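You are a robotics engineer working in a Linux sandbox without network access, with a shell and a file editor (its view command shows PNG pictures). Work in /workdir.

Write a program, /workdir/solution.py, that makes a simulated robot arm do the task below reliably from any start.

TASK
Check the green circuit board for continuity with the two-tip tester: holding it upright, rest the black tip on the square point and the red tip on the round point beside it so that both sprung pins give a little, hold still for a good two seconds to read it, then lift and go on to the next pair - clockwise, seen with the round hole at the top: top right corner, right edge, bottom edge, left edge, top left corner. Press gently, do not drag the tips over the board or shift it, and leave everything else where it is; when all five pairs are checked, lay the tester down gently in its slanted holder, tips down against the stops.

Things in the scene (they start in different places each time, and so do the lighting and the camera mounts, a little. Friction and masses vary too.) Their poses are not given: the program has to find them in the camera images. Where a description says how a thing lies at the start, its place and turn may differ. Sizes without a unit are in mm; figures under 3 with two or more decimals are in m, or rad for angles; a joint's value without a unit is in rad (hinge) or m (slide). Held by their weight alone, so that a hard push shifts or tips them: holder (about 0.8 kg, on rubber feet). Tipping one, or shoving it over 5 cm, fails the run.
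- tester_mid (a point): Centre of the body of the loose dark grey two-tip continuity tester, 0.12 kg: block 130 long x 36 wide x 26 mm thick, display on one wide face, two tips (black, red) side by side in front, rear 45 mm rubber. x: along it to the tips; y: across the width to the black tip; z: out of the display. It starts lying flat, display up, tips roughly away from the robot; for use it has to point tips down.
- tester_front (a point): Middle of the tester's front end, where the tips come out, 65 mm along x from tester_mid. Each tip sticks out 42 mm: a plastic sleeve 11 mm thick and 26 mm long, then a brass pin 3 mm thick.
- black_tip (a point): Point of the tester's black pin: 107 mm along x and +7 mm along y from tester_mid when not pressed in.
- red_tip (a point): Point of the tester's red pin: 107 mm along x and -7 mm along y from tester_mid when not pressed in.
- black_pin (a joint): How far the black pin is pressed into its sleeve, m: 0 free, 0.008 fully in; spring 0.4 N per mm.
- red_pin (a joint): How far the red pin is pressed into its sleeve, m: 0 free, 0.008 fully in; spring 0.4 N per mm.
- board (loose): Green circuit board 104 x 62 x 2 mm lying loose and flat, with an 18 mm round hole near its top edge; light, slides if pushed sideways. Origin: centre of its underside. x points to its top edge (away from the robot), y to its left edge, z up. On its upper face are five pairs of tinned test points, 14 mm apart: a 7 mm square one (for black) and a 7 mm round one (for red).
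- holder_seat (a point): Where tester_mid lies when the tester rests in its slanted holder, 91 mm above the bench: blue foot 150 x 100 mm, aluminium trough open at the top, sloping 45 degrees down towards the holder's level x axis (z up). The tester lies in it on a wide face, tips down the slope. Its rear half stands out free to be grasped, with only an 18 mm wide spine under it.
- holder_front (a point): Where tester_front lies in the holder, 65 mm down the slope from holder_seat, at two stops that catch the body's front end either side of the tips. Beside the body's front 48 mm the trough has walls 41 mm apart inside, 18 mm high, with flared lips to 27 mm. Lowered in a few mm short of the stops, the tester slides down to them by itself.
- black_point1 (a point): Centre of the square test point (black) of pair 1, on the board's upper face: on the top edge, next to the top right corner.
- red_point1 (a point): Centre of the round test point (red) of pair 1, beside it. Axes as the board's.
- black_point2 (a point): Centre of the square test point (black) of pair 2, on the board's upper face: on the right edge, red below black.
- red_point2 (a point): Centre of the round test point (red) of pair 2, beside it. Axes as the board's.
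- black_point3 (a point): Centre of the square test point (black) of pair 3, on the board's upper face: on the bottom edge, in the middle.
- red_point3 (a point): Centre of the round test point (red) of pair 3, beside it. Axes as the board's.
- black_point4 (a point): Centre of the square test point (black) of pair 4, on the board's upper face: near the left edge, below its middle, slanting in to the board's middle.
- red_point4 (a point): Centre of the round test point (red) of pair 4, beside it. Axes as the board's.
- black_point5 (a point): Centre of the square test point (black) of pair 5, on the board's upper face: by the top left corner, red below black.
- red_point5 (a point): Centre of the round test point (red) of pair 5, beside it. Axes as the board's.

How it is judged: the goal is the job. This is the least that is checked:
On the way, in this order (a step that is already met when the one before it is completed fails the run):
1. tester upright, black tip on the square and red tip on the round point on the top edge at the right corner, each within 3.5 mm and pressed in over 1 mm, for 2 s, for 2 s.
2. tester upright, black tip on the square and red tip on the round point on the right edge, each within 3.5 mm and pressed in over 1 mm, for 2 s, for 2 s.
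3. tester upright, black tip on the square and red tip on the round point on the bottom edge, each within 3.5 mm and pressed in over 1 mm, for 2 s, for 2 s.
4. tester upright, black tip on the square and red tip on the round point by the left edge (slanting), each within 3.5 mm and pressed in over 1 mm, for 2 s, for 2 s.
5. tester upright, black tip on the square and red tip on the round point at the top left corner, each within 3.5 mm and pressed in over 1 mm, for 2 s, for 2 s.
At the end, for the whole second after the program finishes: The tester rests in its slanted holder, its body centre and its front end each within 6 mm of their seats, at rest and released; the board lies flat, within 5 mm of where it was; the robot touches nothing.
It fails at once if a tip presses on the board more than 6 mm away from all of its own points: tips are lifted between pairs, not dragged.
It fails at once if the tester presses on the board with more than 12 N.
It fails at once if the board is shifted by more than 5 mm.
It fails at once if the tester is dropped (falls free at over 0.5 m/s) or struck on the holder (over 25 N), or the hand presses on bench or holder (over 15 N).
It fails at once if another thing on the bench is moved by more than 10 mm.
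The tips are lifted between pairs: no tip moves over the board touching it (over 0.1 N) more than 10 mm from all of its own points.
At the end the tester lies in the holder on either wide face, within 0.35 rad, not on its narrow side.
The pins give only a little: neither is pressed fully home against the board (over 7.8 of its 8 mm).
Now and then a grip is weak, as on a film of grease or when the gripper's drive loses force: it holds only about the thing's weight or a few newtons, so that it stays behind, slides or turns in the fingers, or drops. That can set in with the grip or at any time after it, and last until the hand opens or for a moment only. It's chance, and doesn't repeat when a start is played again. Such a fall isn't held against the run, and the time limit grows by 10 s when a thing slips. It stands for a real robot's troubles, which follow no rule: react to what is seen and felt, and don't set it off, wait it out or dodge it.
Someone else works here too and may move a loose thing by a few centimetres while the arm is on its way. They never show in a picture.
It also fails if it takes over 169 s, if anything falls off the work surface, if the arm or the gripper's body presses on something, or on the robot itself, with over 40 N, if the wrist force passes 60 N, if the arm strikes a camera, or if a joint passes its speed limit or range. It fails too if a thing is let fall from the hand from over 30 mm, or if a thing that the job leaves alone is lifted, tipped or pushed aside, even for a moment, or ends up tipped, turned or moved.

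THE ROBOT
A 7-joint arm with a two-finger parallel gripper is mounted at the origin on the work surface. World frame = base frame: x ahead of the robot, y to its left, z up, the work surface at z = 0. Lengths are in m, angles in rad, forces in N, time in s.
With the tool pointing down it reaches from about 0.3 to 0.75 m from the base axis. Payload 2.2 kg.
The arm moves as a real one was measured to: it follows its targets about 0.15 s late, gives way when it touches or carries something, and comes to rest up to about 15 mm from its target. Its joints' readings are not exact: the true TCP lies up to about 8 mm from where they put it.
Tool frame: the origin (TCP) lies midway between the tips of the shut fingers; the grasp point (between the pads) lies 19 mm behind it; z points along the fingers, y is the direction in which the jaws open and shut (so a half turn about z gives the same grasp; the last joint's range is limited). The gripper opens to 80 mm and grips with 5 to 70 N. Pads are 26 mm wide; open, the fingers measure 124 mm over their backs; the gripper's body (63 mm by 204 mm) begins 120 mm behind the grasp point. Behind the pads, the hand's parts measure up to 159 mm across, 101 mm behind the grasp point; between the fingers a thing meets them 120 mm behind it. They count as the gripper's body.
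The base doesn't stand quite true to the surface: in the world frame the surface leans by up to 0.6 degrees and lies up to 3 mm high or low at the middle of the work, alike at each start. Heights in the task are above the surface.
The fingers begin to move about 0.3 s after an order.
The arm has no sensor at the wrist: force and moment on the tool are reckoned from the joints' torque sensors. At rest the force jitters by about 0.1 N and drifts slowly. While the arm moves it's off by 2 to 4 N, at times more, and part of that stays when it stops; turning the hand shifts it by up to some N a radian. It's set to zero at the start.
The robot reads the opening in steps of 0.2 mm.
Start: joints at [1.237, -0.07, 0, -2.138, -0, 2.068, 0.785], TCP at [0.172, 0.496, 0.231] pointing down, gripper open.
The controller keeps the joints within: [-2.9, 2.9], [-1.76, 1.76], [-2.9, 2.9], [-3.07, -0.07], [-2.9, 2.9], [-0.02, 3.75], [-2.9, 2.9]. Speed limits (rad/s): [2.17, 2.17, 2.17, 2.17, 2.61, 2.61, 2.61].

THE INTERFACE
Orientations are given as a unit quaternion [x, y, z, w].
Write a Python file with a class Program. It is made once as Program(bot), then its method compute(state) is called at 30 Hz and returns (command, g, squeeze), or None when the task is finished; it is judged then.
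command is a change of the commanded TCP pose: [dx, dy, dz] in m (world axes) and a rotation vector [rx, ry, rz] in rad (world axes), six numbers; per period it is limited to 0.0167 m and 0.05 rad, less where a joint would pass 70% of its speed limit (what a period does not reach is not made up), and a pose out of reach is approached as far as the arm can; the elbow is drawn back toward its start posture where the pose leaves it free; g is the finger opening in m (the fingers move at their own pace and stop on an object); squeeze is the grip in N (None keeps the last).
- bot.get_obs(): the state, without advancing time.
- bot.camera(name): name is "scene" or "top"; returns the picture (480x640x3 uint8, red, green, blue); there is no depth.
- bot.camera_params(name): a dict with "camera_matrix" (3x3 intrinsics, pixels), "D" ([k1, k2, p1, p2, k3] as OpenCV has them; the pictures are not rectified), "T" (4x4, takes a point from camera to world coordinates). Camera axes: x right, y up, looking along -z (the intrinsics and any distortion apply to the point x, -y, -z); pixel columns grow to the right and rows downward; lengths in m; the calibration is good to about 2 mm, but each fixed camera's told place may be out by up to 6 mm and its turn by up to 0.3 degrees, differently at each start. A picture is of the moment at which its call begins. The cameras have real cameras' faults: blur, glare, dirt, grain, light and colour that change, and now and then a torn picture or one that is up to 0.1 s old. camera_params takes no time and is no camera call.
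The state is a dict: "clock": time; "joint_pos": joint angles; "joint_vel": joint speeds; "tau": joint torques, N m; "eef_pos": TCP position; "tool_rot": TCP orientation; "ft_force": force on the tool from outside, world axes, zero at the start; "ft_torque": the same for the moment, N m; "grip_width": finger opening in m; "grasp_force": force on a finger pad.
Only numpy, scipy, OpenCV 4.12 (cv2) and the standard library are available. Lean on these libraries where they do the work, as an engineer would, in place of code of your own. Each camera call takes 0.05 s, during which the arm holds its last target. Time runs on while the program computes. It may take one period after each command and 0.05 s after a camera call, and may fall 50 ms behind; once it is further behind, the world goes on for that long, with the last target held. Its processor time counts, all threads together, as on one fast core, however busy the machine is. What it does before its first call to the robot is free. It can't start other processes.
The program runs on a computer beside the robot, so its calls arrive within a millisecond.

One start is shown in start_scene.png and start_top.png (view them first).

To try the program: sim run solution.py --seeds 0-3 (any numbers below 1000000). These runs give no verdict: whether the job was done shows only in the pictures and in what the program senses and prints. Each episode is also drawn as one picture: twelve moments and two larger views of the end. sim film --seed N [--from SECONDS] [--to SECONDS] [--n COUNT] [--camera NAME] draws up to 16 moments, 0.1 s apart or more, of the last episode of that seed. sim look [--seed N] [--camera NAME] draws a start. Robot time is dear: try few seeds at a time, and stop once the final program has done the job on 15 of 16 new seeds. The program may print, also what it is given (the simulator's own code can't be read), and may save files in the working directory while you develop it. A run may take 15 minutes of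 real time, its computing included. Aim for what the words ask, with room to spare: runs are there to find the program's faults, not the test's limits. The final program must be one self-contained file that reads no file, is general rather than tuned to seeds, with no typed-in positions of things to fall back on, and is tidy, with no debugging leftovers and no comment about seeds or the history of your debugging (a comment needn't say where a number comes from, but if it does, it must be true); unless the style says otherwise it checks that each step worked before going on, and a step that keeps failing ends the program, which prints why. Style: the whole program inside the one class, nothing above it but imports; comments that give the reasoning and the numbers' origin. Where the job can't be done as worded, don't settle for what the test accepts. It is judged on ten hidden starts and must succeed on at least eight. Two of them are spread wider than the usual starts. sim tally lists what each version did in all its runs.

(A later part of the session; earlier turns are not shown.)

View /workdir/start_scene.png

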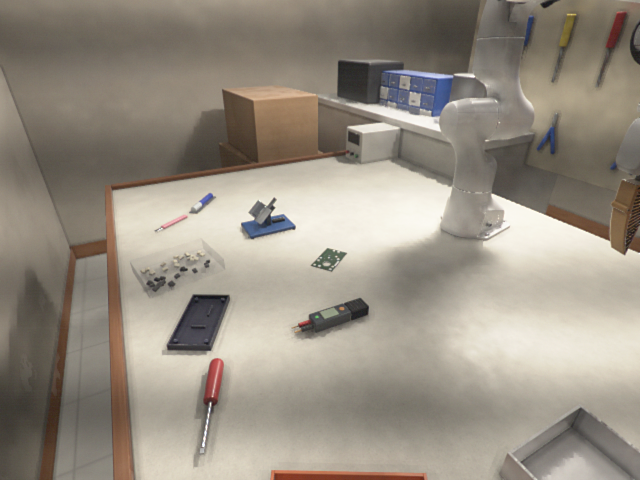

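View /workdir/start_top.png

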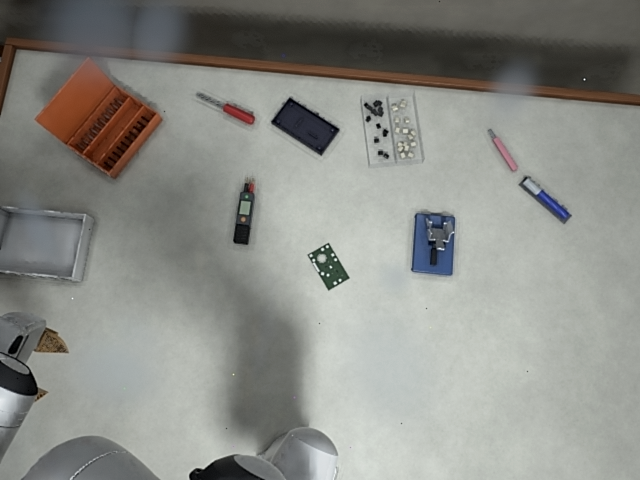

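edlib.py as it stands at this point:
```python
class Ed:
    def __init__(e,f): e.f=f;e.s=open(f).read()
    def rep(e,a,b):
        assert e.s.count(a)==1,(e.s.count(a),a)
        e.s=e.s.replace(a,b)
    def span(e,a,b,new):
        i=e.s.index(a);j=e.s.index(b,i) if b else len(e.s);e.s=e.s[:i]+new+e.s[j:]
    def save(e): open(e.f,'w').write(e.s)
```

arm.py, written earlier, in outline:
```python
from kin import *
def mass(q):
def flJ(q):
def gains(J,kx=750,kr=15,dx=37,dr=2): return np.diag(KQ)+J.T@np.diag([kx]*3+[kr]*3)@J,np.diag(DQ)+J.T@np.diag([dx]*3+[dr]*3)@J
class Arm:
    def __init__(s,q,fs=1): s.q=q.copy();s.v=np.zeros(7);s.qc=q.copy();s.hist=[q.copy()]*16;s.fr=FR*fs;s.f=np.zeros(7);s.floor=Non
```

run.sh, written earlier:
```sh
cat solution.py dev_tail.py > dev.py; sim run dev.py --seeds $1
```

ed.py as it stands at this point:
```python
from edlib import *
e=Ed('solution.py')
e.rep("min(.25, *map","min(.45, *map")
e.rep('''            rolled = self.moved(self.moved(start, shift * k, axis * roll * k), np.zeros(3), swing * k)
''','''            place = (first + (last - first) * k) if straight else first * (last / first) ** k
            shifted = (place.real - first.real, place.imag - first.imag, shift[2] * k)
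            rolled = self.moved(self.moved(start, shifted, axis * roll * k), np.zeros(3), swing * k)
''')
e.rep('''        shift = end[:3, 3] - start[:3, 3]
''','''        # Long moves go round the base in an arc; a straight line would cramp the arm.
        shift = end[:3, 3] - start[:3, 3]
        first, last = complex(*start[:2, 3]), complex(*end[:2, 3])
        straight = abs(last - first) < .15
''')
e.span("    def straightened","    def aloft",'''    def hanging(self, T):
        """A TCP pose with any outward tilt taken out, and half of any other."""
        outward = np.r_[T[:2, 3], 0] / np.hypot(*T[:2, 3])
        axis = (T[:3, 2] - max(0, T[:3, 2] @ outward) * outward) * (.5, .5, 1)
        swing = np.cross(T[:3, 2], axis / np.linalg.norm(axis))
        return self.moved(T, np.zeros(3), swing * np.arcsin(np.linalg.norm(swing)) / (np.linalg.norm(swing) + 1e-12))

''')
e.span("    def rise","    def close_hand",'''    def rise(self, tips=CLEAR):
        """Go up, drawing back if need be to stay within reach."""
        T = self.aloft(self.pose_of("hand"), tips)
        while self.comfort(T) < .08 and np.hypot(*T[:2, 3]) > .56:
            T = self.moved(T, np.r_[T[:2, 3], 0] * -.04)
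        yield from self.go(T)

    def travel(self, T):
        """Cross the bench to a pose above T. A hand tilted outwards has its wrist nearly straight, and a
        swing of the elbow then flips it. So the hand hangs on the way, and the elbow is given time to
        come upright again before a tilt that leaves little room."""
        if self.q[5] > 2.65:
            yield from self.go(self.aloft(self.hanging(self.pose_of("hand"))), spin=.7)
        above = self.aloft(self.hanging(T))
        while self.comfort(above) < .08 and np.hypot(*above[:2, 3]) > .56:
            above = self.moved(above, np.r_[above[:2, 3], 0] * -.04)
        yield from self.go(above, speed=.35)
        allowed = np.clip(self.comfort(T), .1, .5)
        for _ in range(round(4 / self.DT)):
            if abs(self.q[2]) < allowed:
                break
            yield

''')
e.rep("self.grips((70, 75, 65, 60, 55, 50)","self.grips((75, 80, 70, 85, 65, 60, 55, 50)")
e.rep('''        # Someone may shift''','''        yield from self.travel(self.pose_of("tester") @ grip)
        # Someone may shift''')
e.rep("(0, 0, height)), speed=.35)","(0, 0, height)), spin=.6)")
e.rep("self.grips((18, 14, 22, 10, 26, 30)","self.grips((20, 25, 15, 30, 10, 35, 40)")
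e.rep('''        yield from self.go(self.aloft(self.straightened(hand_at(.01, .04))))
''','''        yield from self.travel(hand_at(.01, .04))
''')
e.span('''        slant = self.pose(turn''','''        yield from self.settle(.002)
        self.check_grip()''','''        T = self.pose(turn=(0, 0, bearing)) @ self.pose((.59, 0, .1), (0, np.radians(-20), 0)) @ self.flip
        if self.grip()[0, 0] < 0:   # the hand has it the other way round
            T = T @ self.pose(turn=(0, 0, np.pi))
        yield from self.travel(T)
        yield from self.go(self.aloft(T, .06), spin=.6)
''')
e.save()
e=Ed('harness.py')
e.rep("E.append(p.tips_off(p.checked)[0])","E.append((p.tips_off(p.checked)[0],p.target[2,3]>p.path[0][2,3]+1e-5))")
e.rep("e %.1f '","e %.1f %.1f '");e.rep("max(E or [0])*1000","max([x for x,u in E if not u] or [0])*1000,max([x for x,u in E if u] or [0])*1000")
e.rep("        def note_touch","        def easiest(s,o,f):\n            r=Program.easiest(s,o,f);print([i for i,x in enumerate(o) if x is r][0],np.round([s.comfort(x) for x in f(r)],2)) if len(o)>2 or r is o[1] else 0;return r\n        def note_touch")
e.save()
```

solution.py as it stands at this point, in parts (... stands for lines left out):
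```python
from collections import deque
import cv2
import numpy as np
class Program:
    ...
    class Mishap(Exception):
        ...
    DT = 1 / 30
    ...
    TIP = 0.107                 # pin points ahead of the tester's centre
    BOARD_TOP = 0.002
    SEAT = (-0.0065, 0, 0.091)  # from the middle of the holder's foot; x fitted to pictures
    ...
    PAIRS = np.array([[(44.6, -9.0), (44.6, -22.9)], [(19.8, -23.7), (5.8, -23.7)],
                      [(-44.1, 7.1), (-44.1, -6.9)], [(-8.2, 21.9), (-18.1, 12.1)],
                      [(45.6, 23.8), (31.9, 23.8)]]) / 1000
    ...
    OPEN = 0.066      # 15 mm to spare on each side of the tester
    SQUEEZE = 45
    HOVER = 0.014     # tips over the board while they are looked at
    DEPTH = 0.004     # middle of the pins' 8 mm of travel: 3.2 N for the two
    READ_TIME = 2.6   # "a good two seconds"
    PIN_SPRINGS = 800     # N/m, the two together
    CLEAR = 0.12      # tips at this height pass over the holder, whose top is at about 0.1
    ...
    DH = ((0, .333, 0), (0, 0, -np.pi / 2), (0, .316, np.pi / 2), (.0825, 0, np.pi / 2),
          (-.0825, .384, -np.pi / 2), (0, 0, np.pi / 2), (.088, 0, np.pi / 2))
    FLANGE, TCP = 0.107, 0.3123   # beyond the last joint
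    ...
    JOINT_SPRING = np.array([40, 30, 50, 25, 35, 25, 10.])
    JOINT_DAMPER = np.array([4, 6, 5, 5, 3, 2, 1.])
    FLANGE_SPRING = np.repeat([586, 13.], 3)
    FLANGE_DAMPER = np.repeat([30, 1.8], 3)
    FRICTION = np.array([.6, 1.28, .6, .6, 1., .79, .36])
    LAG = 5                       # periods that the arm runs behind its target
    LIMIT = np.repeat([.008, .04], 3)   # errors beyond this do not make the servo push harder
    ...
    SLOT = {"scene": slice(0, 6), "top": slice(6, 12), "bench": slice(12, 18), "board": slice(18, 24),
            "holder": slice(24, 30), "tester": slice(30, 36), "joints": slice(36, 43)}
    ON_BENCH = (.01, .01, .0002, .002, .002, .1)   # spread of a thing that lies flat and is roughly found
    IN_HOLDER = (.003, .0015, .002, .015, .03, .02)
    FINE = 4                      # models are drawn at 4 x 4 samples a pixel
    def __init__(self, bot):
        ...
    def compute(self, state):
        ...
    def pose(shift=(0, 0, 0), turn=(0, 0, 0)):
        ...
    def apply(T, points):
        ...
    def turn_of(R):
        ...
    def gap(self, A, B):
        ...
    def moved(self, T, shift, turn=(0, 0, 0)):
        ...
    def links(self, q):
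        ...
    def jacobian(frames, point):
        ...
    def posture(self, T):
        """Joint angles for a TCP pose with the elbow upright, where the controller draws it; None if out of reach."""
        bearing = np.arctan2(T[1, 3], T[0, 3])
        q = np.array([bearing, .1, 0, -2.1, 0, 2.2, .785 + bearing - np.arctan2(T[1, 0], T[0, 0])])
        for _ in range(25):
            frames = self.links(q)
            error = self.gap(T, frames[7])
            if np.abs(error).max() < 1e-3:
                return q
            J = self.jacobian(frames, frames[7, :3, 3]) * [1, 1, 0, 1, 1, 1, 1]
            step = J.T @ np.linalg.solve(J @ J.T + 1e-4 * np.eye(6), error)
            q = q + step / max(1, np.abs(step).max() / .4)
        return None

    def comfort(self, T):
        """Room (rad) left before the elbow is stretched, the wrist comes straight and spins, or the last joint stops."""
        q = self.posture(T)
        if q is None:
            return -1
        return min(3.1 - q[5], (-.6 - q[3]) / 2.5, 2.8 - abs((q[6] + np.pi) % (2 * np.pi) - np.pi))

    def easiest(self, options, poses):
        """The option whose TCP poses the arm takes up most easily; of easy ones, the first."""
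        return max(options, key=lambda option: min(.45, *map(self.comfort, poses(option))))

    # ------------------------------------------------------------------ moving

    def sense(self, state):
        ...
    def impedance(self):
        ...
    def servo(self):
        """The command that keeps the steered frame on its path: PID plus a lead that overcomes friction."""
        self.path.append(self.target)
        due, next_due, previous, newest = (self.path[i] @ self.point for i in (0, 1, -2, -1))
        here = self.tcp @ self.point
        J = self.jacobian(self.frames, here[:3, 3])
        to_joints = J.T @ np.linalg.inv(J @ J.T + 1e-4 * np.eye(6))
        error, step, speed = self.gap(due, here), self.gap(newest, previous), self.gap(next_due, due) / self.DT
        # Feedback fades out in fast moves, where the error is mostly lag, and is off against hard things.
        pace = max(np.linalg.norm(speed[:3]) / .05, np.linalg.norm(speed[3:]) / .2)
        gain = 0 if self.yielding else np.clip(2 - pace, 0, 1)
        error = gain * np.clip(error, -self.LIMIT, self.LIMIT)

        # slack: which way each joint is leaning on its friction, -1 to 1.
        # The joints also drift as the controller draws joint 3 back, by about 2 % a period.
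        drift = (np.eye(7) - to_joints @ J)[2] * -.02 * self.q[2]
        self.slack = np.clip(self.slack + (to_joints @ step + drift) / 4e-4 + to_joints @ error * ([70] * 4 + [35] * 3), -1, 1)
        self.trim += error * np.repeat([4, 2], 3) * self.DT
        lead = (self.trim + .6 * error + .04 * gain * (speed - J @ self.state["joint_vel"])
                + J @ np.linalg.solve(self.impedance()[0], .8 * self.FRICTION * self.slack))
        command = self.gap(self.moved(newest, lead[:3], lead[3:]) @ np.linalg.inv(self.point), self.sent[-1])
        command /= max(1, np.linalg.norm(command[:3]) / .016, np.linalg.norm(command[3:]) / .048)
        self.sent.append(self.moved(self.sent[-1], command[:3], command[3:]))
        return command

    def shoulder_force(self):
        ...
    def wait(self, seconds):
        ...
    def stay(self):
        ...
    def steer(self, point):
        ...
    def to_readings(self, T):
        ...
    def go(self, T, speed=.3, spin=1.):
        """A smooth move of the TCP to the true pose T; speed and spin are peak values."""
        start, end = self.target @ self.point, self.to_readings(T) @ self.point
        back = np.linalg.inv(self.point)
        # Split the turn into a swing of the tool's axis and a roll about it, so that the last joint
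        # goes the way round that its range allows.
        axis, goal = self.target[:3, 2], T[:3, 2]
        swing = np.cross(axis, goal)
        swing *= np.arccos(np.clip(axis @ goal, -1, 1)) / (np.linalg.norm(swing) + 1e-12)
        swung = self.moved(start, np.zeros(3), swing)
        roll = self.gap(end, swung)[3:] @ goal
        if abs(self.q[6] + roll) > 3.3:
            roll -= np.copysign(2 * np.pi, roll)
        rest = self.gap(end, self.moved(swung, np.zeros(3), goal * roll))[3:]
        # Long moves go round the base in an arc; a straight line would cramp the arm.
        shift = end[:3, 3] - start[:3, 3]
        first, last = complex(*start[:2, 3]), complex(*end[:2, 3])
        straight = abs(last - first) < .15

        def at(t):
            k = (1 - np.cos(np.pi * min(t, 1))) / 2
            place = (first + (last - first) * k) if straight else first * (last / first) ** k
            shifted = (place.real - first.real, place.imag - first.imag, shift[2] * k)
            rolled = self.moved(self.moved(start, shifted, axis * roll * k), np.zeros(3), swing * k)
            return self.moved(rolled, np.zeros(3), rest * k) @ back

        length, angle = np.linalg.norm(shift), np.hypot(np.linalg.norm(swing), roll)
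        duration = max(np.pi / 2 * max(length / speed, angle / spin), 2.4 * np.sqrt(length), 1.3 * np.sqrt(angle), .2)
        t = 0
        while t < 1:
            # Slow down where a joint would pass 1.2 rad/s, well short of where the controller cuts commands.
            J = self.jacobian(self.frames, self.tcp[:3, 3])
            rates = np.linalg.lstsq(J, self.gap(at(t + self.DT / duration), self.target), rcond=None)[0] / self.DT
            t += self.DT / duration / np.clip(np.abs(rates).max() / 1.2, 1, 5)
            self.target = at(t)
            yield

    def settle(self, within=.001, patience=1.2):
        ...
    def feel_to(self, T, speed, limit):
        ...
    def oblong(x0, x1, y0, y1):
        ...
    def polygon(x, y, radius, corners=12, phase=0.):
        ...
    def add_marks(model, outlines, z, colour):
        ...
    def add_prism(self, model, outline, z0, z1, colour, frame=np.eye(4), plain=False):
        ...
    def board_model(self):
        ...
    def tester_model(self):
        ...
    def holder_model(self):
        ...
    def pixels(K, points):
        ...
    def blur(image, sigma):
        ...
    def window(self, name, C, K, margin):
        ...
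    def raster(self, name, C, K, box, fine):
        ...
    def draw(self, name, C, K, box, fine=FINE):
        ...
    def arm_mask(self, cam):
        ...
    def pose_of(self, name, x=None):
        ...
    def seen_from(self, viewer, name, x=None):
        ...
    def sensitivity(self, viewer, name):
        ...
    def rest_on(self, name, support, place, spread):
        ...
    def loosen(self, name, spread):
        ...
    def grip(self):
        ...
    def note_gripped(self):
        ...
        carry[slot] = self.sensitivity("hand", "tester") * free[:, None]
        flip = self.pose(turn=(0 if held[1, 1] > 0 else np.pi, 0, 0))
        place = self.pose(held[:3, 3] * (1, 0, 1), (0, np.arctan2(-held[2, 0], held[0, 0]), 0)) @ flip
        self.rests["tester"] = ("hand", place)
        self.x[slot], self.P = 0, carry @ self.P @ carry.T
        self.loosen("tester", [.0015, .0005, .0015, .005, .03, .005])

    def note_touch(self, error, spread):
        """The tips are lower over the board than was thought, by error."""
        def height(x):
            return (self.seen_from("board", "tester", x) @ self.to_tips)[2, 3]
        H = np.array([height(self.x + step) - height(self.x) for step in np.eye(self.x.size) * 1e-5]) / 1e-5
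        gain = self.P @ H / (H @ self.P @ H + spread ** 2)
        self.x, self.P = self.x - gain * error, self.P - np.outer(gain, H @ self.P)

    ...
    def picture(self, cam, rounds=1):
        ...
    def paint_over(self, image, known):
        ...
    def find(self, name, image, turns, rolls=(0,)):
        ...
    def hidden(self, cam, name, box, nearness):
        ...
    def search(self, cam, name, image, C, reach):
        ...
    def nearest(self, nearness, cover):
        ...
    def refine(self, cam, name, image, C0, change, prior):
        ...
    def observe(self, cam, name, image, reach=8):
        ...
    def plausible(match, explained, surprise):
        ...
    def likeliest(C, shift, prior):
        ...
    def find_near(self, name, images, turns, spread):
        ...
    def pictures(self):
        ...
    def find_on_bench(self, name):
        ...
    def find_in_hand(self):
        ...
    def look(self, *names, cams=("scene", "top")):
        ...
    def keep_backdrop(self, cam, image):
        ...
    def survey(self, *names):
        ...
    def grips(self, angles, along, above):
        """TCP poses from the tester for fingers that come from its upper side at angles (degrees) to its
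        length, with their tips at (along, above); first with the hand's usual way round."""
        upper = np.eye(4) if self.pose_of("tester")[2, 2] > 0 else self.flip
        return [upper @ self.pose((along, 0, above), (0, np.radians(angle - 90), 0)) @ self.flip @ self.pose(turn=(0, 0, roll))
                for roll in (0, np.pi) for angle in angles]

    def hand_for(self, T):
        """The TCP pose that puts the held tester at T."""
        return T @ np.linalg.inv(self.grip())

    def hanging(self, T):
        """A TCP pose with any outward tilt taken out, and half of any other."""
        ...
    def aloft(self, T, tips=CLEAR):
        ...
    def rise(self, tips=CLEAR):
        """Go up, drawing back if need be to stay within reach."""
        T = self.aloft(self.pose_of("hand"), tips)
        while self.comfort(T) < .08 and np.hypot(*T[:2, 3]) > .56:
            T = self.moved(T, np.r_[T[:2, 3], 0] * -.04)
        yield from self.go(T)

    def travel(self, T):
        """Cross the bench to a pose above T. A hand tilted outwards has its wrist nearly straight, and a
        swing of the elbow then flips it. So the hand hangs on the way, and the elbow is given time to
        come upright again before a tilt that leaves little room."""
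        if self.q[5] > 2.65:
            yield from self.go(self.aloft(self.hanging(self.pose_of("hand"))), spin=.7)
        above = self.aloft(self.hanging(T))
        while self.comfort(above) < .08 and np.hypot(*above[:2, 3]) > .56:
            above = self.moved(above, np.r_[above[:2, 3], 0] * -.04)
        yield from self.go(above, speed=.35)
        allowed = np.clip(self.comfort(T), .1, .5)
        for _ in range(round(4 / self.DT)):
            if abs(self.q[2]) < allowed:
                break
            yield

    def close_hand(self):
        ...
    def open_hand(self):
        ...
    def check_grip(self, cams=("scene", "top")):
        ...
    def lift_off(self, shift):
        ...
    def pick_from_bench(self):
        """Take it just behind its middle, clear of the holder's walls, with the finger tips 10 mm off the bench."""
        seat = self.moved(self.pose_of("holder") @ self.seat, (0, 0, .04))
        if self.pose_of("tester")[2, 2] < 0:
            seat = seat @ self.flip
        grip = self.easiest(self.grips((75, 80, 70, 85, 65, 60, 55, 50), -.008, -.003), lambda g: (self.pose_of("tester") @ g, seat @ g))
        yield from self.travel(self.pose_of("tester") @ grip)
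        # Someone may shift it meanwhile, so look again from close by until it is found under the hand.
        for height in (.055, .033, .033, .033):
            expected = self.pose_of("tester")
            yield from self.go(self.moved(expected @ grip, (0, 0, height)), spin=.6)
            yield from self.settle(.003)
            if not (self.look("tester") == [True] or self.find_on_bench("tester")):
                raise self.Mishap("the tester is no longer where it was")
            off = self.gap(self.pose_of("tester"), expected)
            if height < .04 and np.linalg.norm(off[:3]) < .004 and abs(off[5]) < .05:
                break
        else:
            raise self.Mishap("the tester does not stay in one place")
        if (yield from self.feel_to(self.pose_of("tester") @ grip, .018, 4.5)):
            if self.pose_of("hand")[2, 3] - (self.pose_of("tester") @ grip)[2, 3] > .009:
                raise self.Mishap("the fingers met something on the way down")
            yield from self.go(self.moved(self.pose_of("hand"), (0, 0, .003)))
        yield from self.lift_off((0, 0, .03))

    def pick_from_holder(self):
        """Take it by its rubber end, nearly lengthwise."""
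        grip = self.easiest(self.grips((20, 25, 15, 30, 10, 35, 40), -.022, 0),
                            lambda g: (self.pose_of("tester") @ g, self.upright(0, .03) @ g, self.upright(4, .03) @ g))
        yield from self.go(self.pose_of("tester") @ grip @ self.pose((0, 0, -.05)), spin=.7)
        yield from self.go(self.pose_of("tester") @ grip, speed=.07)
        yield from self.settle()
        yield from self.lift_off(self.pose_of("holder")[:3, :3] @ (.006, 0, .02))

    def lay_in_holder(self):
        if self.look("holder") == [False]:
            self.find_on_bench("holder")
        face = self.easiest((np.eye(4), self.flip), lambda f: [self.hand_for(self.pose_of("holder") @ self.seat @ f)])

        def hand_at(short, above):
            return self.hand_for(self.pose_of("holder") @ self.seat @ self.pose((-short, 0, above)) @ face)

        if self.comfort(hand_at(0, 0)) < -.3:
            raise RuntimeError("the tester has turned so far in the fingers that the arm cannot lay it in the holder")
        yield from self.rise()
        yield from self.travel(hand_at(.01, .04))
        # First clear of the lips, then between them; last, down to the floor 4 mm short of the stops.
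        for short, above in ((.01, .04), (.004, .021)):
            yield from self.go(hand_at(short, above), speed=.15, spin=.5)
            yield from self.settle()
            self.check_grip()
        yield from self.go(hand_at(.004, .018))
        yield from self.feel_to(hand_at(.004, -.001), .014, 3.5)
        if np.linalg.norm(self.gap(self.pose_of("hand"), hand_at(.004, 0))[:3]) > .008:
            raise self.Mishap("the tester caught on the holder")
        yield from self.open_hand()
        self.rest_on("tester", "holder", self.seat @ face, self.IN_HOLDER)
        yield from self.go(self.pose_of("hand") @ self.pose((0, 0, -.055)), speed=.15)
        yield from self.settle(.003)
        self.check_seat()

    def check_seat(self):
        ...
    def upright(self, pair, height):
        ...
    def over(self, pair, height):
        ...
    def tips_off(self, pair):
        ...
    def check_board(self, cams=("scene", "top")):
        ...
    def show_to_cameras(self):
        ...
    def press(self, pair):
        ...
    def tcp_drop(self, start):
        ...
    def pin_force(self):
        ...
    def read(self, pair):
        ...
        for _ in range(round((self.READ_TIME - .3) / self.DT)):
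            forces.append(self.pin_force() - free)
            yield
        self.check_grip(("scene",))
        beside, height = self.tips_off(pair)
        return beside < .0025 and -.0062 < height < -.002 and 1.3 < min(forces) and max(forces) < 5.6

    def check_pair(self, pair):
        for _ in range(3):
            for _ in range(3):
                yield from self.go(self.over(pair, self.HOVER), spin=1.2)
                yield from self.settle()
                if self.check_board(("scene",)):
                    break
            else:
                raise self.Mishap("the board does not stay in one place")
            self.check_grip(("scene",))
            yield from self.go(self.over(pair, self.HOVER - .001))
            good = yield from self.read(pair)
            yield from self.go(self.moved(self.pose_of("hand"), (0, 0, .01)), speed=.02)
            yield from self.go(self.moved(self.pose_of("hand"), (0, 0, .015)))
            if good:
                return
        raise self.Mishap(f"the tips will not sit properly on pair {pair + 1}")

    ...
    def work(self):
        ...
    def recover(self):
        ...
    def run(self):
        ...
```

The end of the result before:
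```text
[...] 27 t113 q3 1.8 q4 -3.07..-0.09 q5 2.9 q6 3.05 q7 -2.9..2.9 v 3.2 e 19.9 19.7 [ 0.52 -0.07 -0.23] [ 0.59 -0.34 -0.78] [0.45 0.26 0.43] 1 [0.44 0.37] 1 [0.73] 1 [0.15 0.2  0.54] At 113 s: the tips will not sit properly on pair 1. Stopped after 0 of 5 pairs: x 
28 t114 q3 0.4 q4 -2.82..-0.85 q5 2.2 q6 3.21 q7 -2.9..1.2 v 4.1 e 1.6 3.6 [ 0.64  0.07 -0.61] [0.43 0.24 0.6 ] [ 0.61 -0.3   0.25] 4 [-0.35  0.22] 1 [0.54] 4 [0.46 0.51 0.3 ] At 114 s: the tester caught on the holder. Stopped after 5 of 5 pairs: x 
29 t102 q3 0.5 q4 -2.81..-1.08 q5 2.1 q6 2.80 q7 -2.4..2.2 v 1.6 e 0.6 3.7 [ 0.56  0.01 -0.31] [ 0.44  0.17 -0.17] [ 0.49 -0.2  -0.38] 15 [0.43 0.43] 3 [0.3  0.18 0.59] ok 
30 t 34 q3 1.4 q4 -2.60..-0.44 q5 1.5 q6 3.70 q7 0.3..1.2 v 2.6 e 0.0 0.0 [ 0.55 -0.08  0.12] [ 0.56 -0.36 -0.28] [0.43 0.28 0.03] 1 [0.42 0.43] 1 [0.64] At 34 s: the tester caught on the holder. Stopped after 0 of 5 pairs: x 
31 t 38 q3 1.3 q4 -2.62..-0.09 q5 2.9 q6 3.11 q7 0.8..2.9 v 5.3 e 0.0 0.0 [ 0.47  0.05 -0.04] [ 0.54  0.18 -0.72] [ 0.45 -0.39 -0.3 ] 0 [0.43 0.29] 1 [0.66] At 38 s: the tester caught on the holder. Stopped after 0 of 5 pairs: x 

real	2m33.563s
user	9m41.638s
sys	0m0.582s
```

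```bash
cd /workdir; cat > ed.py <<'E'
from edlib import *
e=Ed('solution.py')
e.span("    def easiest","    # ---","")
e.rep("""            if np.abs(error).max() < 1e-3:
                return q""","""            if np.abs(error).max() < 1e-3:
                return np.r_[q[:6], (q[6] + np.pi) % (2 * np.pi) - np.pi]""")
e.rep("2.8 - abs((q[6] + np.pi) % (2 * np.pi) - np.pi))","2.8 - abs(q[6]))")
e.rep('''        if abs(self.q[6] + roll) > 3.3:
            roll -= np.copysign(2 * np.pi, roll)
''','''        q = self.posture(T) if abs(roll) > 1 else None
        if q is not None:
            needed = q[6] - self.q[6] - (q[0] - self.q[0] - self.q[2]) + (q[4] - self.q[4])
            roll += 2 * np.pi * np.round((needed - roll) / (2 * np.pi))
''')
e.span("    def grips","    def hand_for",'''    def choose_grip(self, angles, along, above, later):
        """The TCP pose from the tester, for fingers that come from its upper side at one of angles (degrees)
        to its length with their tips at (along, above), that suits the arm best now and in the tester's
        later poses. The hand is turned half round only if that is much better, as for a fallen tester."""
        upper = np.eye(4) if self.pose_of("tester")[2, 2] > 0 else self.flip
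        options = []
        for roll, penalty in ((0, 0), (np.pi, .35)):
            for angle in angles:
                grip = upper @ self.pose((along, 0, above), (0, np.radians(angle - 90), 0)) @ self.flip @ self.pose(turn=(0, 0, roll))
                options.append((min(.45, *(self.comfort(T @ grip) for T in (self.pose_of("tester"), *later))) - penalty, grip))
        return max(options, key=lambda option: option[0])[1]

''')
e.span("        grip = self.easiest(self.grips((75","        yield from self.travel","        grip = self.choose_grip((75, 80, 70, 85, 65, 60, 55, 50), -.008, -.003, [seat])\n")
e.span("        grip = self.easiest(self.grips((20","        yield from self.go","        grip = self.choose_grip((20, 25, 15, 30, 10, 35, 40), -.022, 0, [self.upright(pair, .03) for pair in (0, 4)])\n")
e.span("        face = self.easiest","\n        def hand_at",'''        # The side on which the hand is must be uppermost.
        face = np.eye(4) if self.grip()[2, 2] < 0 else self.flip
''')
e.save()
e=Ed('harness.py')
e.span("        def easiest","        def note_touch",'''        def choose_grip(s,a,b,c,l):
            g=Program.choose_grip(s,a,b,c,l);print('a%.0f%s'%(np.degrees(np.arccos(g[0,2])),'R'*int(g[1,1]>0)),np.round([s.comfort(T@g) for T in(s.pose_of('tester'),*l)],2));return g
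''')
e.save()
E
python3 ed.py; export OMP_NUM_THREADS=1 OPENBLAS_NUM_THREADS=1; time python3 harness.py 0 32
```

```text
 0 t 97 q3 0.2 q4 -2.41..-1.12 q5 0.7 q6 2.78 q7 -0.8..2.4 v 1.2 e 0.9 3.1 [ 0.51 -0.09 -0.63] [0.57 0.37 0.17] [ 0.56 -0.3   0.43] a75 [0.33 0.27] a20 [0.59 0.43 0.43] ok 
 1 t100 q3 0.6 q4 -2.52..-1.03 q5 1.1 q6 2.73 q7 -1.4..2.8 v 1.4 e 0.7 3.1 [ 0.65 -0.07  0.58] [ 0.48 -0.26  0.52] [ 0.5   0.3  -0.62] a60 [0.5  0.53] a15 [0.05 0.16 0.3 ] ok 
 2 t 97 q3 0.4 q4 -2.72..-1.65 q5 0.7 q6 2.77 q7 -0.4..2.6 v 1.2 e 0.9 3.8 [ 0.52  0.08 -0.53] [ 0.53  0.33 -0.5 ] [ 0.42 -0.25  0.11] a75 [0.49 0.52] a25 [0.37 0.41 0.37] ok 
 3 t100 q3 0.4 q4 -2.55..-1.06 q5 0.6 q6 2.86 q7 0.5..1.9 v 1.2 e 0.5 2.2 [0.51 0.08 0.11] [ 0.44  0.27 -0.03] [ 0.44 -0.34 -0.52] a80 [0.25 0.28] a30 [0.33 0.3  0.6 ] ok 
 4 t101 q3 0.4 q4 -2.42..-1.19 q5 0.9 q6 2.83 q7 -0.3..2.5 v 1.2 e 1.0 4.3 [ 0.56  0.11 -0.54] [0.53 0.25 0.48] [ 0.45 -0.37 -0.02] a80 [0.27 0.31] a30 [0.48 0.27 0.43] ok 
 5 t 97 q3 0.5 q4 -2.70..-1.41 q5 1.0 q6 2.76 q7 -1.3..2.5 v 1.4 e 0.9 2.3 [ 0.62  0.01 -0.28] [ 0.43  0.25 -0.15] [ 0.42 -0.21  0.5 ] a85 [0.34 0.54] a10 [0.64 0.32 0.3 ] ok 
 6 t 97 q3 0.4 q4 -2.42..-1.43 q5 1.5 q6 2.78 q7 -1.4..2.5 v 1.5 e 0.5 1.5 [ 0.53 -0.02 -0.16] [ 0.6  -0.31  0.28] [ 0.48  0.33 -0.51] a50 [0.48 0.57] a25 [0.35 0.33 0.6 ] ok 
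 7 t160 q3 1.2 q4 -2.54..-0.09 q5 1.8 q6 2.44 q7 -2.8..2.8 v 13.5 e 0.0 0.0 [ 0.64  0.07 -0.36] [ 0.47  0.36 -0.79] [ 0.58 -0.35 -0.11] a70 [0.   0.01] a15 [0.24 0.2  0.23] At 160 s: the tips will not sit properly on pair 1. Stopped after 0 of 5 pairs: x 
 8 t 98 q3 0.7 q4 -2.84..-1.10 q5 1.7 q6 3.12 q7 -1.1..1.9 v 1.7 e 1.0 1.0 [ 0.66 -0.03  0.38] [ 0.58  0.26 -0.1 ] [ 0.49 -0.22 -0.1 ] a80 [0.4  0.35] a10 [0.11 0.2  0.34] ok 
 9 t 96 q3 0.5 q4 -2.41..-1.49 q5 1.1 q6 2.77 q7 -1.4..1.8 v 1.4 e 0.6 2.4 [0.52 0.03 0.36] [ 0.55 -0.37  0.58] [ 0.6   0.21 -0.15] a50 [0.51 0.47] a25 [0.37 0.35 0.55] ok 
10 t103 q3 0.3 q4 -2.51..-0.70 q5 0.7 q6 2.88 q7 -0.6..2.5 v 1.2 e 1.0 4.2 [ 0.5   0.08 -0.46] [0.51 0.2  0.3 ] [ 0.59 -0.28  0.45] a80 [0.22 0.17] a25 [0.59 0.44 0.44] ok 
11 t104 q3 0.6 q4 -2.45..-1.17 q5 0.7 q6 2.83 q7 0.7..2.6 v 1.2 e 0.6 3.6 [ 0.56  0.03 -0.61] [ 0.45 -0.37 -0.69] [0.44 0.38 0.07] a80 [0.27 0.3 ] a25 [0.41 0.34 0.35] ok 
12 t 99 q3 0.4 q4 -2.42..-1.21 q5 1.0 q6 2.75 q7 -1.3..2.6 v 1.4 e 0.6 0.7 [ 0.65 -0.06 -0.42] [0.48 0.22 0.27] [ 0.43 -0.37  0.34] a85 [0.35 0.39] a10 [0.69 0.24 0.26] ok 
13 t 99 q3 0.5 q4 -2.41..-1.18 q5 0.8 q6 2.74 q7 -1.3..2.6 v 1.4 e 0.7 2.9 [ 0.63  0.08 -0.31] [0.43 0.38 0.18] [ 0.41 -0.37  0.48] a85 [0.43 0.47] a15 [0.67 0.22 0.26] ok 
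14 t 96 q3 0.5 q4 -2.41..-1.41 q5 1.4 q6 2.77 q7 -1.5..1.7 v 1.4 e 1.0 3.4 [0.53 0.05 0.47] [ 0.54 -0.29  0.42] [0.56 0.29 0.01] a50 [0.59 0.48] a25 [0.36 0.32 0.51] ok 
15 t 98 q3 0.3 q4 -2.41..-1.13 q5 0.7 q6 2.75 q7 -1.0..2.6 v 1.4 e 1.2 3.9 [ 0.62 -0.02 -0.59] [0.52 0.2  0.35] [ 0.48 -0.29  0.47] a85 [0.38 0.4 ] a20 [0.6  0.2  0.27] ok 
16 t 97 q3 0.4 q4 -2.61..-1.73 q5 2.4 q6 3.01 q7 -1.9..2.3 v 2.2 e 0.6 0.8 [ 0.55 -0.08 -0.2 ] [0.53 0.17 0.6 ] [ 0.59 -0.21  0.27] a50 [0.26 0.49] a10 [0.36 0.45 0.55] ok 
17 t101 q3 0.3 q4 -2.56..-0.84 q5 1.0 q6 2.93 q7 0.8..2.3 v 1.3 e 0.5 2.0 [ 0.49  0.02 -0.17] [ 0.46  0.25 -0.11] [ 0.54 -0.34 -0.63] a70 [0.19 0.2 ] a30 [0.39 0.36 0.66] ok 
18 t100 q3 0.3 q4 -2.51..-0.85 q5 0.6 q6 2.90 q7 0.7..2.4 v 1.4 e 0.6 3.1 [ 0.6  -0.04 -0.54] [0.59 0.29 0.23] [ 0.53 -0.29 -0.51] a75 [0.26 0.21] a25 [0.21 0.16 0.47] ok 
19 t 99 q3 0.3 q4 -2.41..-1.13 q5 0.9 q6 2.73 q7 -1.0..2.6 v 1.4 e 0.6 4.1 [ 0.65 -0.04 -0.57] [0.48 0.33 0.45] [ 0.52 -0.26  0.4 ] a85 [0.41 0.3 ] a15 [0.53 0.2  0.19] ok 
20 t170 q3 2.9 q4 -3.08..0.31 q5 3.3 q6 3.73 q7 -2.9..2.9 v 34.6 e 0.0 0.0 [ 0.55 -0.07  0.03] [ 0.49  0.19 -0.64] [ 0.62 -0.33 -0.13] a65 [-0.02  0.03] a20 [0.28 0.32 0.52] 
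21 t102 q3 0.5 q4 -2.47..-1.29 q5 0.7 q6 2.77 q7 -0.1..2.5 v 1.2 e 0.6 2.8 [ 0.58  0.06 -0.53] [ 0.53 -0.39 -0.12] [0.43 0.38 0.13] a75 [0.33 0.35] a25 [0.38 0.27 0.37] ok 
22 t 99 q3 0.3 q4 -2.42..-0.70 q5 0.5 q6 2.90 q7 0.2..1.7 v 1.2 e 1.2 2.6 [ 0.5  -0.08  0.2 ] [0.5  0.39 0.56] [ 0.59 -0.21 -0.01] a75 [0.2  0.18] a30 [0.42 0.33 0.54] ok 
23 t101 q3 0.5 q4 -2.53..-1.33 q5 1.0 q6 2.74 q7 0.5..2.5 v 1.2 e 0.8 2.5 [ 0.59 -0.07 -0.5 ] [ 0.54 -0.36 -0.48] [ 0.46  0.34 -0.11] a80 [0.37 0.35] a15 [0.28 0.33 0.34] ok 
24 t 99 q3 0.5 q4 -2.64..-1.34 q5 0.9 q6 2.85 q7 -1.2..2.0 v 1.3 e 0.6 2.9 [0.54 0.03 0.01] [ 0.52 -0.3   0.6 ] [0.43 0.34 0.29] a65 [0.54 0.48] a25 [0.26 0.29 0.56] ok 
25 t 96 q3 0.6 q4 -2.87..-1.64 q5 2.5 q6 3.05 q7 -2.0..1.9 v 2.5 e 1.1 2.9 [ 0.46 -0.05 -0.17] [0.42 0.21 0.79] [ 0.58 -0.22 -0.39] a50 [0.36 0.5 ] a30 [0.37 0.41 0.67] ok 
26 t 97 q3 0.3 q4 -2.61..-1.22 q5 0.5 q6 2.79 q7 0.5..1.6 v 1.2 e 0.9 2.1 [ 0.51 -0.09  0.28] [0.57 0.29 0.21] [ 0.45 -0.31 -0.45] a80 [0.37 0.33] a30 [0.32 0.32 0.51] ok 
27 t100 q3 0.5 q4 -2.68..-1.26 q5 0.6 q6 2.81 q7 0.8..2.0 v 1.2 e 0.5 2.3 [ 0.52 -0.07 -0.23] [ 0.59 -0.34 -0.78] [0.45 0.26 0.43] a80 [0.44 0.37] a30 [0.3  0.26 0.59] ok 
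28 t104 q3 0.3 q4 -2.82..-0.97 q5 2.2 q6 3.21 q7 -1.3..2.7 v 4.1 e 0.6 2.6 [ 0.64  0.07 -0.61] [0.43 0.24 0.6 ] [ 0.61 -0.3   0.25] a65 [-0.35  0.22] a20 [0.48 0.2  0.1 ] ok 
29 t 96 q3 0.3 q4 -2.64..-1.04 q5 0.7 q6 2.80 q7 0.7..2.2 v 1.4 e 0.6 3.7 [ 0.56  0.01 -0.31] [ 0.44  0.17 -0.17] [ 0.49 -0.2  -0.38] a85 [0.3  0.28] a30 [0.3  0.18 0.59] ok 
30 t102 q3 0.5 q4 -2.75..-1.45 q5 0.8 q6 2.85 q7 0.3..2.1 v 1.2 e 1.3 1.9 [ 0.55 -0.08  0.12] [ 0.56 -0.36 -0.28] [0.43 0.28 0.03] a80 [0.42 0.43] a20 [0.27 0.33 0.52] ok 
31 t 99 q3 0.3 q4 -2.42..-1.13 q5 0.7 q6 2.79 q7 0.1..2.3 v 1.2 e 0.5 2.4 [ 0.47  0.05 -0.04] [ 0.54  0.18 -0.72] [ 0.45 -0.39 -0.3 ] a75 [0.43 0.29] a30 [0.41 0.39 0.67] ok 

real	2m53.887s
user	10m15.985s
sys	0m0.680s
```

```bash
cd /workdir; cat > ed.py <<'E'
from edlib import *
e=Ed('solution.py')
e.rep("2.8 - abs(q[6]))","2 * (2.87 - abs(q[6])))")
e.rep('''seat = self.moved(self.pose_of("holder") @ self.seat, (0, 0, .04))''','''seat = self.pose_of("holder") @ self.seat @ self.pose((-.015, 0, .035))''')
e.rep("self.travel(hand_at(.01, .04))","self.travel(hand_at(.015, .035))");e.rep("((.01, .04), (.004, .021))","((.015, .035), (.004, .021))")
e.rep('''            yield from self.go(self.moved(self.pose_of("hand"), (0, 0, .01)), speed=.02)
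            yield from self.go(self.moved(self.pose_of("hand"), (0, 0, .015)))
''','''            yield from self.ease_off()
''')
e.rep('''    def check_pair''','''    def ease_off(self):
        """Lift, at first very slowly: as the joints turn back, their friction jerks the tips sideways."""
        start = self.target
        for t in np.arange(self.DT, 1.5, self.DT):
            self.target = self.moved(start, (0, 0, .003 * t ** 2))
            yield
        yield from self.go(self.moved(self.pose_of("hand"), (0, 0, .018)))

    def check_pair''')
e.save()
E
python3 ed.py; cat > h2.py <<'E'
import sys,io,contextlib
from arm import *
from multiprocessing import Pool
SRC=open('solution.py').read()
def trial(arg):
    reps,seed=arg;s=SRC
    for a,b in reps: assert a in s,a;s=s.replace(a,b)
    G={};exec(s,G);Program=G['Program']
    r=np.random.default_rng(seed);P=Program.pose;lay=(r.uniform(.46,.64),r.uniform(-.1,.12),r.uniform(-.6,.6))
    a=Arm(np.array([0,.11,0,-2.17,0,2.28,.78]),r.uniform(.8,1.2,7));t=[0];E=[]
    class Bot:
        def camera_params(s,n):return dict(camera_matrix=np.eye(3),T=np.eye(4))
        def get_obs(s):return dict(clock=t[0],joint_pos=a.q,joint_vel=a.v,ft_force=np.zeros(3),grip_width=.034,grasp_force=45)
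    class T(Program):
        def look(s,*n,**k):return [True]
        def pin_force(s):return 800*max(0,-s.tips_off(s.checked)[1])
        def note_touch(s,*a):pass
        def run(s):
            s.rest_on('board','bench',P((*lay[:2],0),(0,0,lay[2])),[.001]*6);s.rest_on('tester','hand',np.linalg.inv(P((-.022,0,0),(0,np.radians(-68),0))@s.flip),[.001]*6);s.holding=True;s.steer(s.grip()@s.to_tips)
            for k in range(3):s.checked=k;yield from s.check_pair(k)
    p=T(Bot());E=np.zeros((3,2))
    while t[0]<60:
        c=p.compute(p.bot.get_obs())
        if c is None:break
        a.step(c[0]);t[0]+=1/30;b,h=p.tips_off(p.checked)
        if h<0:u=int(p.target[2,3]>p.path[0][2,3]+1e-6);E[p.checked,u]=max(E[p.checked,u],b*1000)
    return E,t[0]
V=eval(sys.argv[1])
with Pool(4) as pool:
  for v in V:
    R=pool.map(trial,[(v,k) for k in range(8)]);E=np.vstack([r[0] for r in R]);print(v,E.mean(0).round(2),E.max(0).round(2),np.mean([r[1] for r in R]).round(1))
E
export OMP_NUM_THREADS=1 OPENBLAS_NUM_THREADS=1; time python3 h2.py "[[],[('.8 * self.FR','.95 * self.FR')],[('.8 * self.FR','.6 * self.FR')],[('/ 4e-4','/ 1e-3')],[('/ 4e-4','/ 1e-4')],[('[35] * 3','[10] * 3')],[('[35] * 3','[100] * 3')],[('[4, 2], 3','[5, .7], 3'),('[35] * 3','[10] * 3')],[('self.DT, 1.5, self.DT','self.DT, 2, self.DT'),('.003 * t ** 2','.0008 * t ** 3')]]"
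```

```text
[] [0.38 1.37] [1.28 2.5 ] 29.9
[('.8 * self.FR', '.95 * self.FR')] [0.42 1.  ] [1.3  2.28] 29.5
[('.8 * self.FR', '.6 * self.FR')] [0.55 2.35] [1.55 3.09] 30.0
[('/ 4e-4', '/ 1e-3')] [0.36 1.32] [1.34 2.13] 29.5
[('/ 4e-4', '/ 1e-4')] [0.82 1.67] [3.46 3.48] 31.9
[('[35] * 3', '[10] * 3')] [0.42 1.42] [1.27 2.66] 30.1
[('[35] * 3', '[100] * 3')] [0.32 1.23] [1.32 2.15] 29.7
[('[4, 2], 3', '[5, .7], 3'), ('[35] * 3', '[10] * 3')] [0.41 1.67] [0.89 3.09] 29.9
[('self.DT, 1.5, self.DT', 'self.DT, 2, self.DT'), ('.003 * t ** 2', '.0008 * t ** 3')] [0.38 1.25] [1.28 2.36] 31.4

real	1m54.174s
user	6m57.620s
sys	0m0.418s
```

```bash
cd /workdir; sed -i 's/\.8 \* self.FR/.9 * self.FR/; s|/ 4e-4|/ .001|; s/error \* (\[70\] \* 4 + \[35\] \* 3)/error * 70/' solution.py; sh run.sh 5-8
```

```text
seed 5: ran (135.56 s, 6.97 s of it while the program computed)
  peaks (forces smoothed over 0.04 s; joint_speed as a share of its limit): {'wrist_N': 5.09, 'joint_speed': 0.7}
  printed:
      0.6 pick_from_bench w80.5 f0
     19.2 lay_in_holder w33.9 f45
     34.1   seat True [ -2.2  -0.8   0.7 -13.1 -13.4  31.4]
     34.1 pick_from_holder w66.1 f0
     52.2   read 1 True knee -0.4 beside 0.5 h -4.0 F 2.4
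     60.4   read 2 False knee 6.7 beside 6.8 h -1.8 F 4.2
     68.6   read 2 False knee -4.4 beside 2.8 h -5.5 F 2.4
     78.4   read 2 True knee -1.8 beside 1.3 h -4.8 F 2.6
     87.3   read 3 False knee 3.9 beside 2.1 h -2.3 F 4.6
     97.1   read 3 True knee -2.2 beside 1.1 h -5.1 F 2.8
    108.2   read 4 True knee -1.6 beside 1.2 h -4.5 F 2.5
    119.3   read 5 True knee -1.0 beside 1.1 h -4.2 F 2.1
    121.1 lay_in_holder w34.1 f45
    127.1 scene tester m0.83 e0.97 s3.3 [  3.7  -4.5  -6.5  -8.1  -7.4 -11.5] True
    133.8 top tester m0.80 e0.80 s1.3 [-15.1  -4.3   9.2   1.5   8.4  -6.1] True
    133.8   seat True [ -1.6  -1.   -0.7  -8.8 -26.7  15.3]
    All five pairs are checked and the tester is in its holder.
    saved r002
seed 6: ran (79.55 s, 10.12 s of it while the program computed)
  peaks (forces smoothed over 0.04 s; joint_speed as a share of its limit): {'wrist_N': 16.81, 'joint_speed': 0.69}
  printed:
      0.6 pick_from_bench w80.5 f0
     17.1 lay_in_holder w33.8 f45
     26.7   felt 20.7
    At 27 s: the tester caught on the holder.
     26.7 recover w33.8 f45
     28.9 lay_in_holder w33.8 f45
     35.4   felt 19.8
    At 35 s: the tester caught on the holder.
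     35.4 recover w33.8 f45
     38.1 lay_in_holder w33.8 f45
     44.5   felt 19.8
    At 45 s: the tester caught on the holder.
     44.5 recover w33.8 f45
     47.2 lay_in_holder w33.8 f45
     53.3   felt 19.8
    At 53 s: the tester caught on the holder.
     53.3 recover w33.8 f45
     55.9 lay_in_holder w33.8 f45
     62.4   felt 19.3
    At 62 s: the tester caught on the holder.
     62.4 recover w33.8 f45
     64.6 lay_in_holder w33.8 f45
     69.7   felt 19.0
    At 70 s: the tester caught on the holder.
     69.7 recover w33.8 f45
     72.2 lay_in_holder w33.8 f45
     77.4   felt 19.7
    At 77 s: the tester caught on the holder.
    Stopped after 0 of 5 pairs: too many steps went wrong
    saved r001
seed 7: stopped at 179.01 s: out of time (179.01 s, 8.24 s of it while the program computed)
  peaks (forces smoothed over 0.04 s; joint_speed as a share of its limit): {'wrist_N': 5.02, 'joint_speed': 0.67}
  printed:
      0.6 pick_from_bench w80.5 f0
     11.6 lay_in_holder w33.8 f45
     23.7   seat True [-0.4 -0.2  0.9 12.2 12.8  8. ]
     23.7 pick_from_holder w65.9 f0
     30.4 scene tester m0.76 e0.85 s3.1 [ 11.9 -62.5 -29.8  -1.8  24.7   1.4] True
     38.0 scene tester m0.63 e0.86 s11.9 [  8.8 -19.7 -30.3 -17.3  97.1  22.3] False
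    At 38 s: the tester has moved in the fingers.
     38.2 recover w34.1 f34
     40.4 lay_in_holder w34.1 f34
     52.9 scene tester m0.72 e0.98 s7.5 [   7.6   67.    38.6    1.  -102.5  -10.7] False
     53.1 top tester m0.82 e0.91 s3.9 [ 34.2   7.5  33.    2.  -49.7  -9.1] True
     54.7 top tester m0.88 e0.99 s3.5 [113.9  19.   71.7   1.6 -21.1   3.7] True
     59.5   seat False [ -3.6  -0.4  -3.1  14.7   1.  -15.3]
     59.5 pick_from_holder w65.9 f0
     82.2 scene tester m0.96 e0.99 s5.8 [ 10.5 -22.7   4.7   9.7   2.7  17.9] False
    At 82 s: the tester has moved in the fingers.
     82.2 recover w32.5 f45
     85.0 lay_in_holder w32.5 f45
     93.7 scene tester m0.89 e0.87 s6.0 [ 4.2  6.8 -4.7 12.9 -5.8 -2.4] False
     93.9 top tester m0.87 e0.92 s4.0 [20.9  3.8  8.2  1.6 16.6 -4.8] True
     96.0 scene tester m0.95 e0.99 s4.0 [  7.3  30.3   7.9  10.9 -17.6  -5.3] True
    100.4 top tester m0.69 e0.82 s1.8 [-42.3  -8.  -28.2  -3.7  -0.8  -9.9] True
    100.4   seat True [ -3.2   1.   -2.3  21.8  -5.3 -20.7]
    100.4 pick_from_holder w66.1 f0
    116.2 scene tester m0.96 e0.99 s3.5 [ 14.9 -26.9  -0.4   9.5   9.3  14.7] True
    122.2   read 1 True knee 0.7 beside 1.3 h -3.5 F 2.4
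    133.0   read 2 False knee 2.5 beside 1.2 h -2.7 F -0.6
    142.6   read 2 True knee 0.6 beside 1.0 h -3.5 F 2.9
    154.5   read 3 True knee -0.6 beside 0.6 h -4.0 F 2.6
    164.6   read 4 True knee 0.4 beside 0.4 h -3.7 F 1.8
    174.7   read 5 True knee 0.0 beside 0.5 h -4.0 F 3.8
    176.6 lay_in_holder w33.1 f45
seed 8: ran (145.2 s, 13.78 s of it while the program computed)
  peaks (forces smoothed over 0.04 s; joint_speed as a share of its limit): {'wrist_N': 9.98, 'joint_speed': 0.65}; upsets: ['tester was moved 16 mm at 6.4 s']
  printed:
      0.7 scene holder m0.38 e0.72 s1.5 [ -0.2  -0.9  -1.8  11.1   9.9 -14. ] False
      0.7 pick_from_bench w80.5 f0
     10.0 scene tester m0.89 e0.96 s8.8 [ -0.4 -13.2 -11.4   2.8  -2.    0.4] False
     10.3 top tester m0.79 e0.25 s0.7 [  6.6  -5.7 -26.2  -0.6  -0.3  -0.7] False
     17.1 lay_in_holder w33.8 f45
     17.3 scene holder m0.45 e0.79 s1.8 [ -2.1  -4.6  -5.3  15.8   9.6 -15.2] True
     27.2   felt 21.1
    At 27 s: the tester caught on the holder.
     27.2 recover w33.8 f45
     29.8 scene tester m0.95 e0.99 s3.3 [ 2.6 -9.6 -7.6 32.8 -4.4  9.7] True
     29.8 lay_in_holder w33.8 f45
     30.8 scene holder m0.36 e0.71 s1.5 [ -1.3  -2.7  -2.7  13.5   7.5 -12.3] False
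     31.4 scene holder m0.37 e0.64 s3.1 [  2.6 -67.3 -58.2   3.2 -11.  -37.5] False
     36.7   felt 21.0
    At 37 s: the tester caught on the holder.
     36.7 recover w33.8 f45
     39.4 lay_in_holder w33.8 f45
     40.5 scene holder m0.37 e0.71 s1.9 [ -1.3  -2.2  -1.4  14.4   6.5 -15.8] False
     41.1 scene holder m0.37 e0.65 s3.0 [  4.8 -65.8 -56.8   2.7 -10.3 -45.6] False
     47.1   felt 20.5
    At 47 s: the tester caught on the holder.
     47.1 recover w33.8 f45
     49.7 lay_in_holder w33.8 f45
     50.6 scene holder m0.36 e0.71 s1.9 [ -1.1  -1.7  -0.8  14.8   6.6 -15.9] False
     51.2 scene holder m0.37 e0.65 s3.0 [  4.8 -65.4 -56.5   2.8 -10.3 -45.1] False
     56.1   felt 20.3
    At 56 s: the tester caught on the holder.
     56.1 recover w33.8 f45
     58.3 lay_in_holder w33.8 f45
     59.3 scene holder m0.36 e0.71 s1.9 [ -0.9  -1.2  -0.4  15.4   6.6 -16.2] False
     60.0 scene holder m0.37 e0.65 s3.0 [  4.8 -65.9 -57.    2.6  -9.6 -45.2] False
     65.7   felt 4.0
     68.2   seat True [ -2.6  -0.9   1.2  20.5 -18.1  21.7]
     68.2 pick_from_holder w66.1 f0
     73.4 top tester m0.60 e0.53 s3.3 [-75.7 -30.4  59.3  -0.6  14.4  -2.2] False
     79.7 scene tester m0.93 e0.99 s4.3 [  1.2 -19.1 -20.3  14.6  25.5  12.4] True
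     88.5   read 1 True knee 1.7 beside 1.8 h -3.5 F 2.4
     93.5 scene tester m0.96 e0.99 s4.0 [ 18.1 -27.6  24.8  -5.2  -6.6   6.4] True
     99.5   read 2 True knee 0.6 beside 0.7 h -3.6 F 3.1
    110.1   read 3 True knee 0.7 beside 0.4 h -3.5 F 2.8
    119.8   read 4 True knee 1.1 beside 0.7 h -3.3 F 2.8
    130.1   read 5 True knee -0.2 beside 0.4 h -4.2 F 2.5
    132.0 lay_in_holder w34.2 f45
    132.1 scene holder m0.39 e0.73 s1.8 [ -2.4  -4.6  -3.7  11.9   8.8 -14.5] False
    139.0 top tester m0.64 e0.72 s1.6 [-40.2 -14.9  32.1  -0.2   9.7  -2.4] False
    143.3 top tester m0.56 e0.32 s1.9 [-28.9 -11.2  24.9   1.4  13.   -7.1] False
    143.3   seat True [ -1.4   0.3  -0.9  22.1 -22.5  18.1]
    All five pairs are checked and the tester is in its holder.
    saved r003
seed 5 drawn, picture: /workdir/pics/film_20_5.png
seed 6 drawn, picture: /workdir/pics/film_20_6.png
seed 7 drawn, picture: /workdir/pics/film_20_7.png
seed 8 drawn, picture: /workdir/pics/film_20_8.png
4 run
```

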